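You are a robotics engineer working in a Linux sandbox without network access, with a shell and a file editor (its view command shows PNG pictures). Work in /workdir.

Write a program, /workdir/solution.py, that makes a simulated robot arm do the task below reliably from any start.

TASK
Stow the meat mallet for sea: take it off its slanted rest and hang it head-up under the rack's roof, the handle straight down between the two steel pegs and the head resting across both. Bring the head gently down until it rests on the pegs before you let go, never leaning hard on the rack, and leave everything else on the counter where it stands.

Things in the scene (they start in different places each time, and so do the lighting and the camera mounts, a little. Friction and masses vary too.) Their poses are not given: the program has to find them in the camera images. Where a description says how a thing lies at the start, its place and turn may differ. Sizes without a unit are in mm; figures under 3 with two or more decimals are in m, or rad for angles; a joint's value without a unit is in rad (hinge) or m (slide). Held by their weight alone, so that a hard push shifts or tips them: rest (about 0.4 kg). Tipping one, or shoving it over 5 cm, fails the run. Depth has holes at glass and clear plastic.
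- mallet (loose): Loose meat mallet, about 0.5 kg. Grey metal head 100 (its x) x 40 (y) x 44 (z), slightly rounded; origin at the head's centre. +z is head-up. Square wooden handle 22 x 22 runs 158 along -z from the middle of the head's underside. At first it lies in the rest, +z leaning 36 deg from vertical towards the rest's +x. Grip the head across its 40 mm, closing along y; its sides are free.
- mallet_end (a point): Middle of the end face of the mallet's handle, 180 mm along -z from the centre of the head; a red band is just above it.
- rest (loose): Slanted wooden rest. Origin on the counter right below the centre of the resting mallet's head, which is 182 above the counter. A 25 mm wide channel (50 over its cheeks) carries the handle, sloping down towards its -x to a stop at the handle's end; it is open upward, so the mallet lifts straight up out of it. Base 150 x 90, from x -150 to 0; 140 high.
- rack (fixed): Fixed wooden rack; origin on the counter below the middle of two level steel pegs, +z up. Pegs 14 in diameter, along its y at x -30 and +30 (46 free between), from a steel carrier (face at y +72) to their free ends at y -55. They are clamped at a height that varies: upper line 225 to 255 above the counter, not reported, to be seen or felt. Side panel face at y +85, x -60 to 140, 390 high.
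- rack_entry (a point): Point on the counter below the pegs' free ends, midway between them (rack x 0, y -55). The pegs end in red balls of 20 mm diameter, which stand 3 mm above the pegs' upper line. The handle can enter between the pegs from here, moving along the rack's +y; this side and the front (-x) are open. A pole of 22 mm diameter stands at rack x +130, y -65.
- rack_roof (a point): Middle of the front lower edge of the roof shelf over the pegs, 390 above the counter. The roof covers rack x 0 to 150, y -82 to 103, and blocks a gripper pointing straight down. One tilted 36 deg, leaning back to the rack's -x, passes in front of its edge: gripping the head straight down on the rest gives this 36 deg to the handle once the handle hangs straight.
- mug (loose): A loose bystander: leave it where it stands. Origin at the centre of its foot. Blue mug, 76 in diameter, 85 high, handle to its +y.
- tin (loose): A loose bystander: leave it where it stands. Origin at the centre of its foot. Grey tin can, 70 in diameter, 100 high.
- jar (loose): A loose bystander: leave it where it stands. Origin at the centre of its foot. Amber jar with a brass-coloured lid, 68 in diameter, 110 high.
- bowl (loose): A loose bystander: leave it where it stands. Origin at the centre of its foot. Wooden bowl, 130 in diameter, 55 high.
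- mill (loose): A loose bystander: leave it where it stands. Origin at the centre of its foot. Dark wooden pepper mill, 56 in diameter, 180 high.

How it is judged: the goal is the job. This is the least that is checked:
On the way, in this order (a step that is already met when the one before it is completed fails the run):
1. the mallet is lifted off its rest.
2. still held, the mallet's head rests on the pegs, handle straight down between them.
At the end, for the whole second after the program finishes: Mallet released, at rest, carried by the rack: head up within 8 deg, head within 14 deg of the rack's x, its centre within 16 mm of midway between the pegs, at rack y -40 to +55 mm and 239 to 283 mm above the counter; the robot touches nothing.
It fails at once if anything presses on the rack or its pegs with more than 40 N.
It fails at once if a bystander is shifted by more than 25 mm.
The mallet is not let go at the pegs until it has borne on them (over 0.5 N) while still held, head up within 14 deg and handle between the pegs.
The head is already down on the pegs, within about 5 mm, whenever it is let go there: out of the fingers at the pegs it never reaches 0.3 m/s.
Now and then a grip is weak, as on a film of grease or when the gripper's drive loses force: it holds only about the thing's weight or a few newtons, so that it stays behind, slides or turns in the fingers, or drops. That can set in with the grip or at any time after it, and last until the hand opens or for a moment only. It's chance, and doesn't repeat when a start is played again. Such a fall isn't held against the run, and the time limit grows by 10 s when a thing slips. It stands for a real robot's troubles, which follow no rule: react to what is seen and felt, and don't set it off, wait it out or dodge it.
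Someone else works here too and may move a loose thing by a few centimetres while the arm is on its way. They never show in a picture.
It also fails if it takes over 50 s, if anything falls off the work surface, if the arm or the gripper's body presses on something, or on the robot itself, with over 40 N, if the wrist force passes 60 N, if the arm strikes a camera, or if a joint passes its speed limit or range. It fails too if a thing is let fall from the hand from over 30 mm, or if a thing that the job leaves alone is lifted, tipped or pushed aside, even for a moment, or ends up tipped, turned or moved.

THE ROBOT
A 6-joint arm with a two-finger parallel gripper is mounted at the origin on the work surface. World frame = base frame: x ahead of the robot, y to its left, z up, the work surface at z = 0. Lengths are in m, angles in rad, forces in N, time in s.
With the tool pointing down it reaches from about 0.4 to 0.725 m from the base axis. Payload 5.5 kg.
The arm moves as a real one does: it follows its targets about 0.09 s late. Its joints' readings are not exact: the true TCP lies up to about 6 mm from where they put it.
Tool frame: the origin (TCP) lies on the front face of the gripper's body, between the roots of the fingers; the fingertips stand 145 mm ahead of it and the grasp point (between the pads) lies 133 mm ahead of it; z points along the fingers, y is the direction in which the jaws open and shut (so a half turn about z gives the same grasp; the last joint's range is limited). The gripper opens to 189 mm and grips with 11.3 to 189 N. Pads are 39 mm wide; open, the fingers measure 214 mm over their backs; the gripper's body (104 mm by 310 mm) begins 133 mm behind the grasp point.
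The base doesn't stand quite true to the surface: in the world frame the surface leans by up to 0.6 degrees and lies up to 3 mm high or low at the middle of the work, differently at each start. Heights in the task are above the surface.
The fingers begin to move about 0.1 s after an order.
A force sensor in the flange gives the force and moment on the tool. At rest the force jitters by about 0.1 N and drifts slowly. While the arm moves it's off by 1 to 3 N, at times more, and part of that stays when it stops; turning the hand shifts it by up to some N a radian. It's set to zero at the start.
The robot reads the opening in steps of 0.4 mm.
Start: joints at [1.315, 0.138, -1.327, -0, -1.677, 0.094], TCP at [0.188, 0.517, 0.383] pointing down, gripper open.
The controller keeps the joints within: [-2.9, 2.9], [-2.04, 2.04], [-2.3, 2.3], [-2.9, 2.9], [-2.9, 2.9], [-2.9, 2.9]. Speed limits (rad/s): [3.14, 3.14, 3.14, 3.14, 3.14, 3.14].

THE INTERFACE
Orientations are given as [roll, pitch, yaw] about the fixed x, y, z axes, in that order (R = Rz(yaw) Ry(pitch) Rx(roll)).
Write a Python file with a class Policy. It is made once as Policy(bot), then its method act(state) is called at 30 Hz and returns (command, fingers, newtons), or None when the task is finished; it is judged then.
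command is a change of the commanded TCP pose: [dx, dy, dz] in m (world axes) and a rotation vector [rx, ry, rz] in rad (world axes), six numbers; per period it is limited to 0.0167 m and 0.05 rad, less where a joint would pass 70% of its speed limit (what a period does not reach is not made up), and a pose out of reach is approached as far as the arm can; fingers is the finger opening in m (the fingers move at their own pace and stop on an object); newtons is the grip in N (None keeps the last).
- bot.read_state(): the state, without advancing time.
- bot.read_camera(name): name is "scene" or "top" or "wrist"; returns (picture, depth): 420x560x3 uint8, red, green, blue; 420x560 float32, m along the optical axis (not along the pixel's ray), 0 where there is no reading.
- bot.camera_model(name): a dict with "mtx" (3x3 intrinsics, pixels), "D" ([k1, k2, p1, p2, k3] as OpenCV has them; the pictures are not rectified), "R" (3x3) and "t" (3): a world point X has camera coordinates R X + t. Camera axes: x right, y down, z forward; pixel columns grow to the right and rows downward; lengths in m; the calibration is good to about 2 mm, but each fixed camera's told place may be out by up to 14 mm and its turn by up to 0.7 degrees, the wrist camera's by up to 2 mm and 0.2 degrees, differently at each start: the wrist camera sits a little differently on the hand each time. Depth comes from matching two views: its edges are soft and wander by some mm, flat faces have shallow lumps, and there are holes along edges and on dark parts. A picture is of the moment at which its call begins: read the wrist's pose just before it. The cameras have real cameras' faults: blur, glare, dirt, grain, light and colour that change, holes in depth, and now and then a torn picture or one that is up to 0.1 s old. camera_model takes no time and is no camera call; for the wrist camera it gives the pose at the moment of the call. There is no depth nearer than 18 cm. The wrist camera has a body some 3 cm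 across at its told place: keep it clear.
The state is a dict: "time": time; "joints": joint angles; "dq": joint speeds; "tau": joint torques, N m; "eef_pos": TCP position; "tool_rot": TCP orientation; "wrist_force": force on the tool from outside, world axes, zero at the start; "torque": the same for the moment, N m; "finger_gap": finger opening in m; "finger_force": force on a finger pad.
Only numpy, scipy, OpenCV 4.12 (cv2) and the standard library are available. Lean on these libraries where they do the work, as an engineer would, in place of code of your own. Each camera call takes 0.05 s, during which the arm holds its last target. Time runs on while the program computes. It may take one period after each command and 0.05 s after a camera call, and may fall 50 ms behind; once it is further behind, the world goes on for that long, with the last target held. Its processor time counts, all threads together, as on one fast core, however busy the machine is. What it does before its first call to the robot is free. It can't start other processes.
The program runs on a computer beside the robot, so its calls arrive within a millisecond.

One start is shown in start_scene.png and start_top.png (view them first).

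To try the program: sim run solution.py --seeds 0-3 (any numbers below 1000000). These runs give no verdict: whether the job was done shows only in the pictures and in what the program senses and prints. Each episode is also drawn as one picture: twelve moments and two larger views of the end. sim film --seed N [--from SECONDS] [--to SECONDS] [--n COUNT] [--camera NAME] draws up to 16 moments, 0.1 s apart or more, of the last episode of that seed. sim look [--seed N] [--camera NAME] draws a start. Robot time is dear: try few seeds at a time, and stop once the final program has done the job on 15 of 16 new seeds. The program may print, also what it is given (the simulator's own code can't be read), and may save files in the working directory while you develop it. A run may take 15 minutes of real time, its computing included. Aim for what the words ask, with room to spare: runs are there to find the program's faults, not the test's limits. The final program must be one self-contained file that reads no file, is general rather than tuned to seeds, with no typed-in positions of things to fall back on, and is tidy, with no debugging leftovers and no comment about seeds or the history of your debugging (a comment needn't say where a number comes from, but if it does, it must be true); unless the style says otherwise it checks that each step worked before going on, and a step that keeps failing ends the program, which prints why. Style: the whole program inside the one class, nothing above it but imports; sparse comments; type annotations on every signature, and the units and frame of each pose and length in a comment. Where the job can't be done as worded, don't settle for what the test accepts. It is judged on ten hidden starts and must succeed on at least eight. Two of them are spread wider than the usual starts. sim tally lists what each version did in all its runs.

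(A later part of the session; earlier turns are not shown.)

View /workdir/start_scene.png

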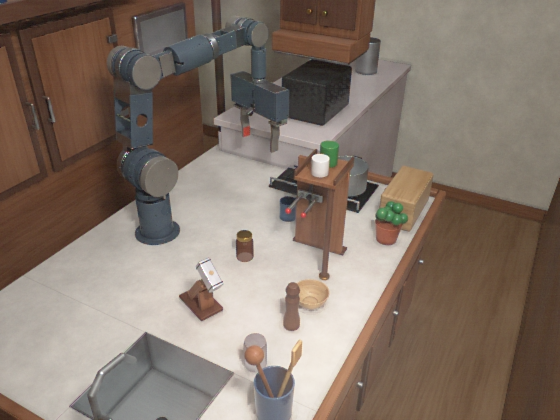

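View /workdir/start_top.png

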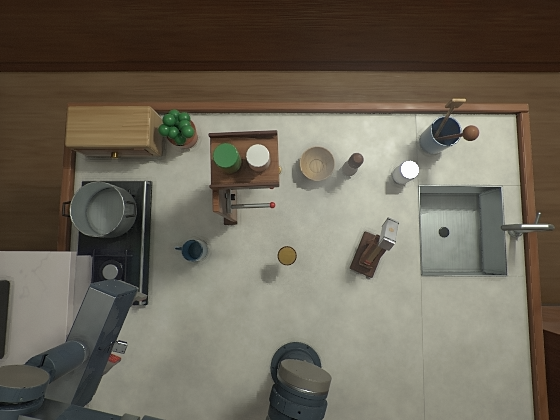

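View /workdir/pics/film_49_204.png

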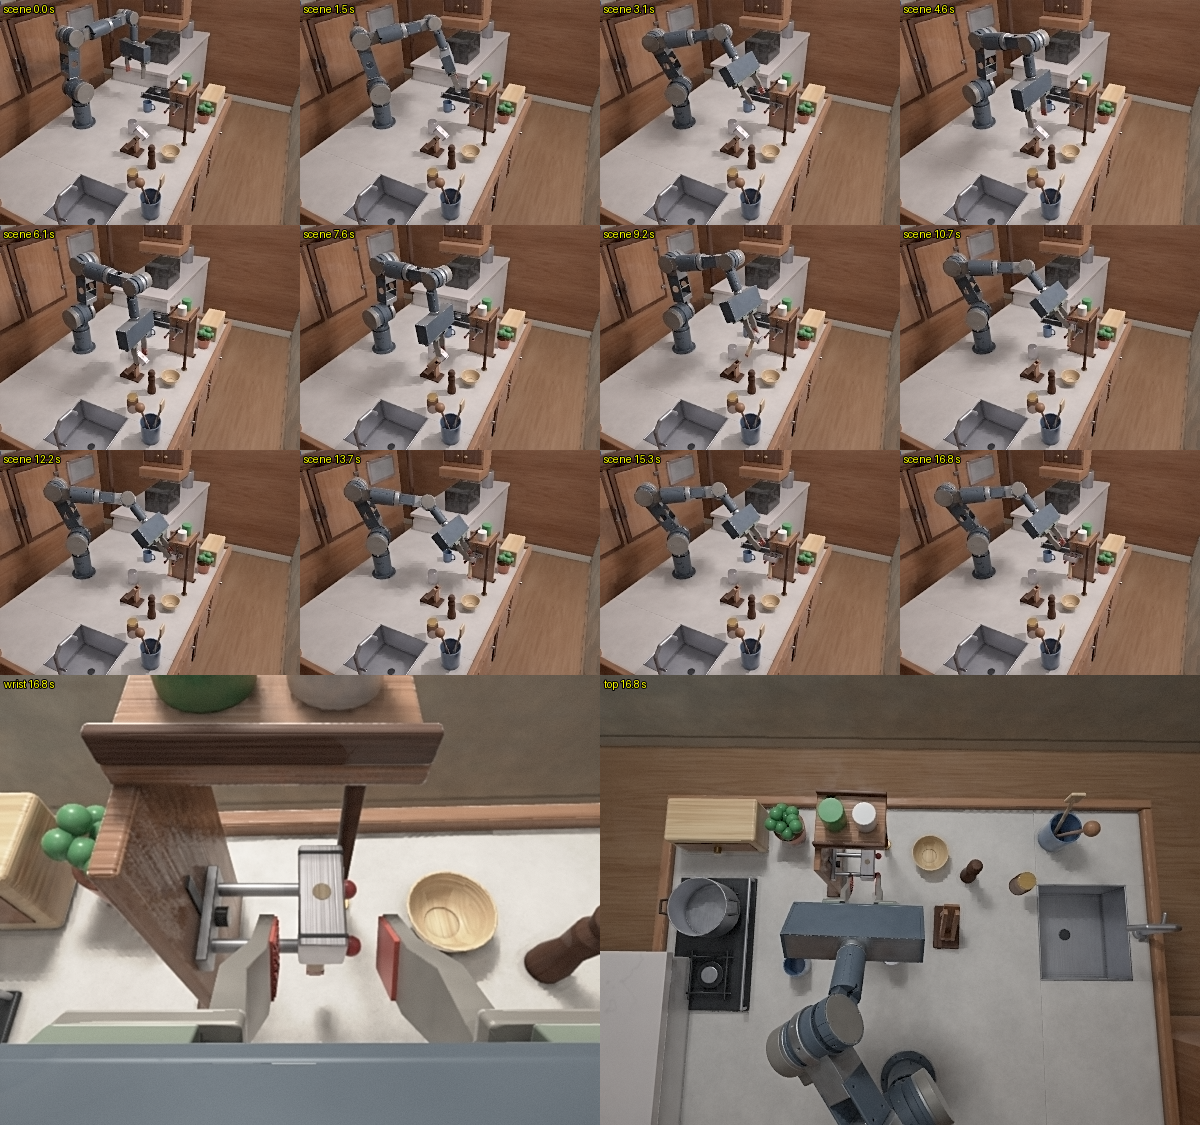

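```bash
cd /workdir; sim run solution.py --seeds 208-215 | grep -v drawn; python3 -c "
import cv2,numpy as np,glob
ims=[cv2.imread(sorted(glob.glob(f'pics/film_*_{s}.png'))[-1]) for s in range(200,216)]
w=[cv2.resize(i[675:1045,:600],(420,259),interpolation=cv2.INTER_AREA) for i in ims]
cv2.imwrite('pics/a.png',np.vstack([np.hstack(w[k:k+4]) for k in range(0,16,4)]))
w=[cv2.resize(np.hstack([i[75:210,90:220],i[525:660,990:1120]]),None,fx=1.7,fy=1.7,interpolation=2) for i in ims]
cv2.imwrite('pics/b.png',np.vstack([np.hstack(w[k:k+4]) for k in range(0,16,4)]))"; sim tally
```

View /workdir/pics/a.png

View /workdir/pics/b.png

```text
seed 208: ran (17.37 s, 0.25 s of it while the program computed)
  peaks (forces smoothed over 0.04 s; joint_speed as a share of its limit): {'wrist_N': 10.36, 'joint_speed': 0.52}
  printed:
    The mallet hangs at rack x 1 mm, y -11 mm, leaning 0.4 deg and turned 0.8 deg.
seed 209: ran (16.77 s, 0.25 s of it while the program computed)
  peaks (forces smoothed over 0.04 s; joint_speed as a share of its limit): {'wrist_N': 7.61, 'joint_speed': 0.37}
  printed:
    The mallet hangs at rack x 1 mm, y -9 mm, leaning 0.1 deg and turned 0.6 deg.
seed 210: ran (18.11 s, 0.29 s of it while the program computed)
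  peaks (forces smoothed over 0.04 s; joint_speed as a share of its limit): {'wrist_N': 7.3, 'joint_speed': 0.53}
  printed:
    The mallet hangs at rack x 1 mm, y -10 mm, leaning 0.3 deg and turned 0.4 deg.
seed 211: ran (15.82 s, 0.21 s of it while the program computed)
  peaks (forces smoothed over 0.04 s; joint_speed as a share of its limit): {'wrist_N': 8.45, 'joint_speed': 0.43}
  printed:
    The mallet hangs at rack x 1 mm, y -10 mm, leaning 0.1 deg and turned 0.1 deg.
seed 212: ran (17.3 s, 0.28 s of it while the program computed)
  peaks (forces smoothed over 0.04 s; joint_speed as a share of its limit): {'wrist_N': 9.53, 'joint_speed': 0.52}
  printed:
    The mallet hangs at rack x 0 mm, y -8 mm, leaning 0.4 deg and turned 0.3 deg.
seed 213: ran (15.65 s, 0.2 s of it while the program computed)
  peaks (forces smoothed over 0.04 s; joint_speed as a share of its limit): {'wrist_N': 6.44, 'joint_speed': 0.41}
  printed:
    The mallet hangs at rack x 1 mm, y -11 mm, leaning 0.3 deg and turned 0.1 deg.
seed 214: ran (17.94 s, 0.26 s of it while the program computed)
  peaks (forces smoothed over 0.04 s; joint_speed as a share of its limit): {'wrist_N': 10.47, 'joint_speed': 0.45}
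  printed:
    The mallet hangs at rack x 0 mm, y -11 mm, leaning 0.2 deg and turned 0.2 deg.
seed 215: ran (22.62 s, 0.25 s of it while the program computed)
  peaks (forces smoothed over 0.04 s; joint_speed as a share of its limit): {'wrist_N': 8.6, 'joint_speed': 0.46}
  printed:
    7.8 s: the mallet does not follow the hand; trying again.
    The mallet hangs at rack x 1 mm, y -9 mm, leaning 0.3 deg and turned 0.3 deg.
8 run
versions 1-3: 8 runs
version 4, dev.py: 1 runs, on seeds 5; peak wrist force 8 N, highest fall 0 mm, largest shift of a thing to be left alone 0 mm
version 5, dev.py: 6 runs, on seeds 6-11; peak wrist force 10 N, highest fall 0 mm, largest shift of a thing to be left alone 0 mm
version 6, devi.py: 3 runs, on seeds 9-11; peak wrist force 44 N, highest fall 118 mm, largest shift of a thing to be left alone 56 mm
version 7, devi.py: 3 runs, on seeds 9-11; peak wrist force 12 N, highest fall 158 mm, largest shift of a thing to be left alone 55 mm
version 8, devi.py: 3 runs, on seeds 9-11; peak wrist force 11 N, highest fall 116 mm, largest shift of a thing to be left alone 52 mm
version 9, devi.py: 3 runs, on seeds 9-11; peak wrist force 11 N, highest fall 177 mm, largest shift of a thing to be left alone 75 mm
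version 10, devi.py: 3 runs, on seeds 9-11; peak wrist force 8 N, highest fall 160 mm, largest shift of a thing to be left alone 71 mm
version 11, devi.py: 3 runs, on seeds 8-9,11; peak wrist force 12 N, highest fall 158 mm, largest shift of a thing to be left alone 12 mm
version 12, solution.py: 6 runs, on seeds 100-105; peak wrist force 13 N, highest fall 0 mm, largest shift of a thing to be left alone 0 mm
version 13, dev.py: 1 runs, on seeds 104; peak wrist force 13 N, highest fall 0 mm, largest shift of a thing to be left alone 0 mm
version 14, dev.py: 1 runs, on seeds 104; peak wrist force 13 N, highest fall 0 mm, largest shift of a thing to be left alone 0 mm
version 15, solution.py as it stands: 16 runs, on seeds 200-215; peak wrist force 11 N, highest fall 0 mm, largest shift of a thing to be left alone 0 mm
```

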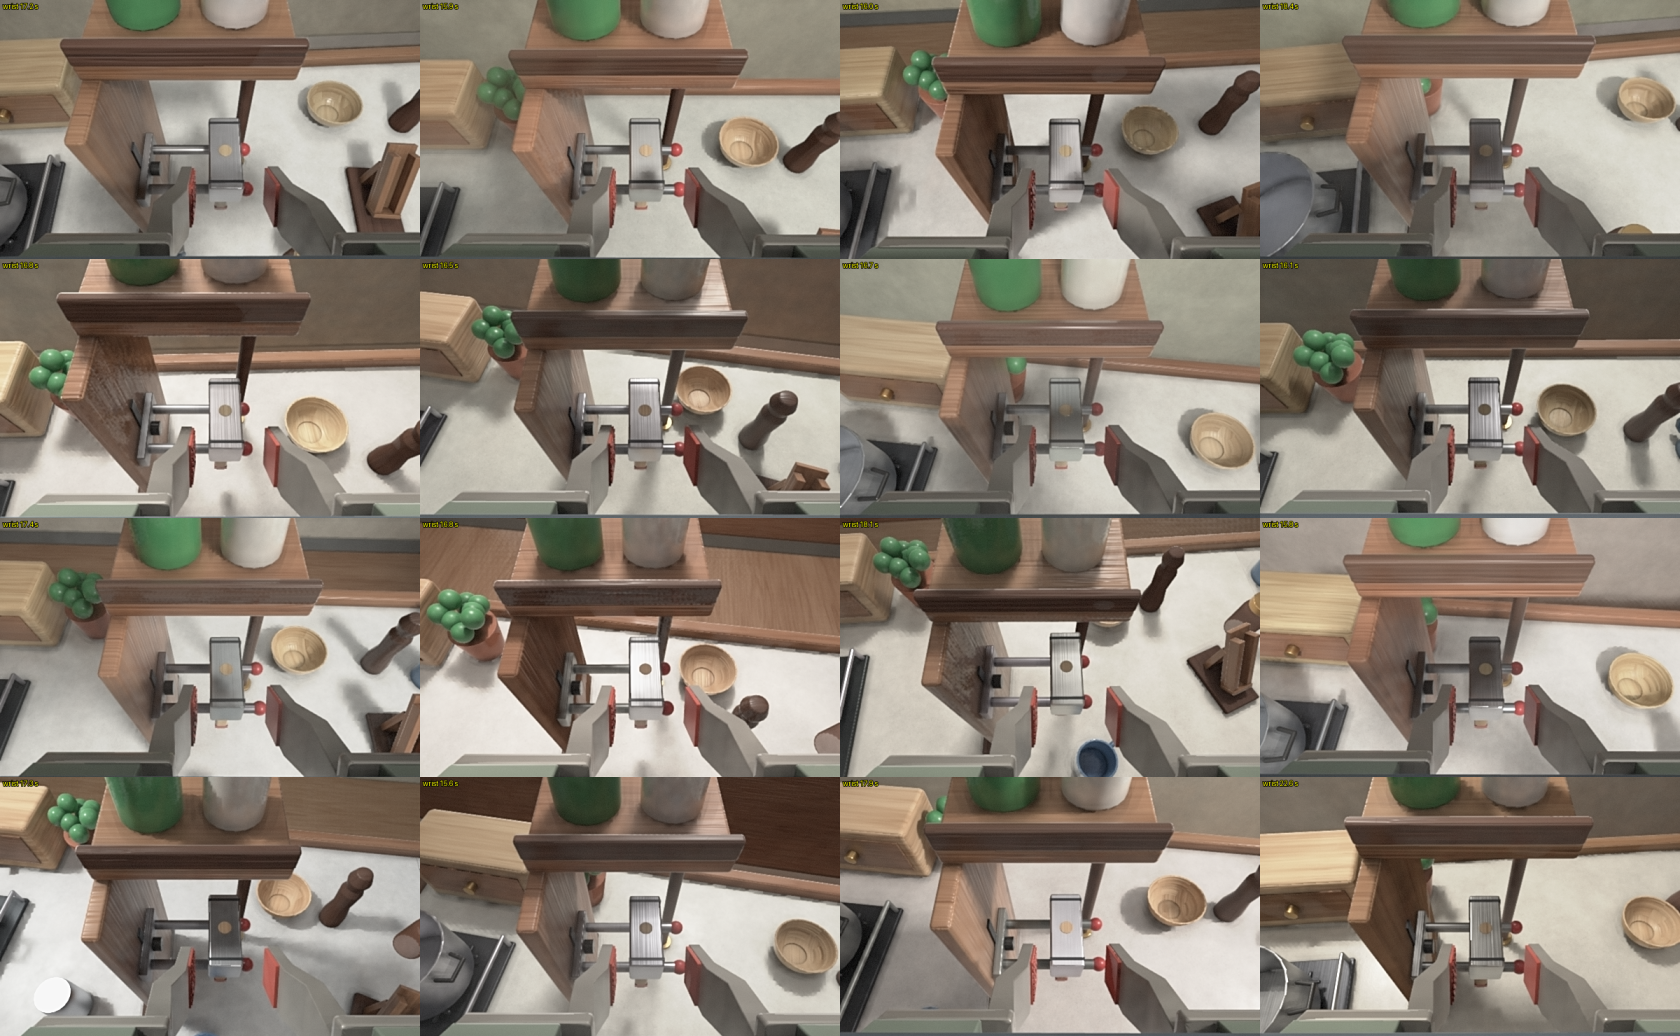

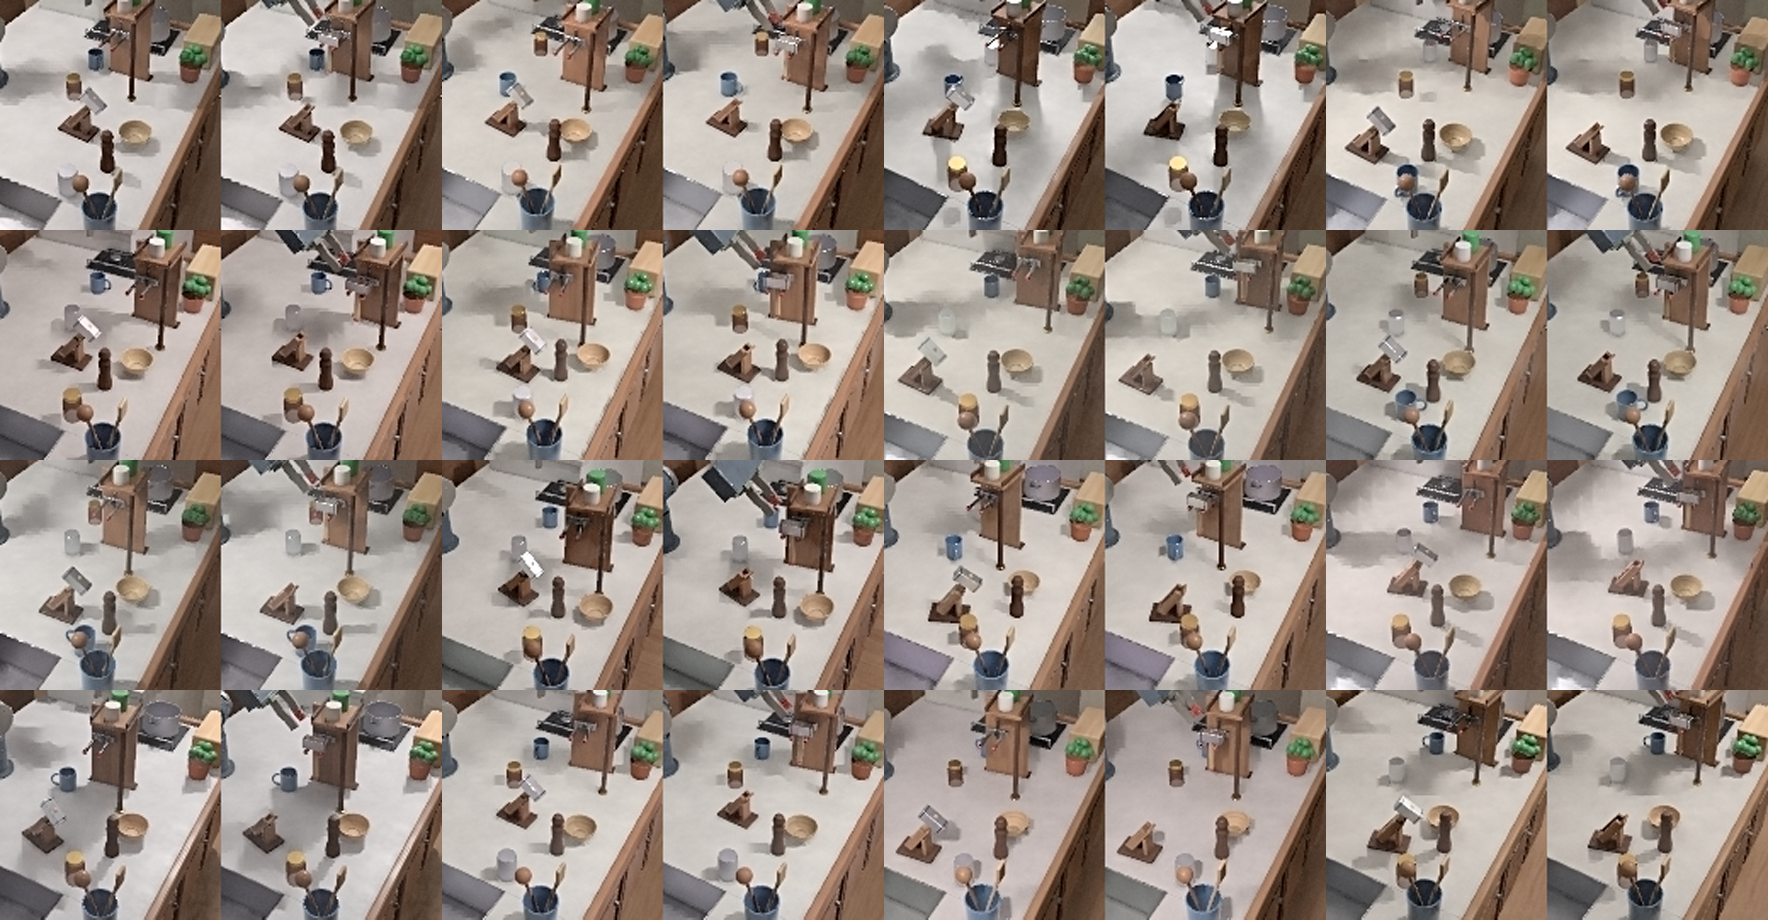

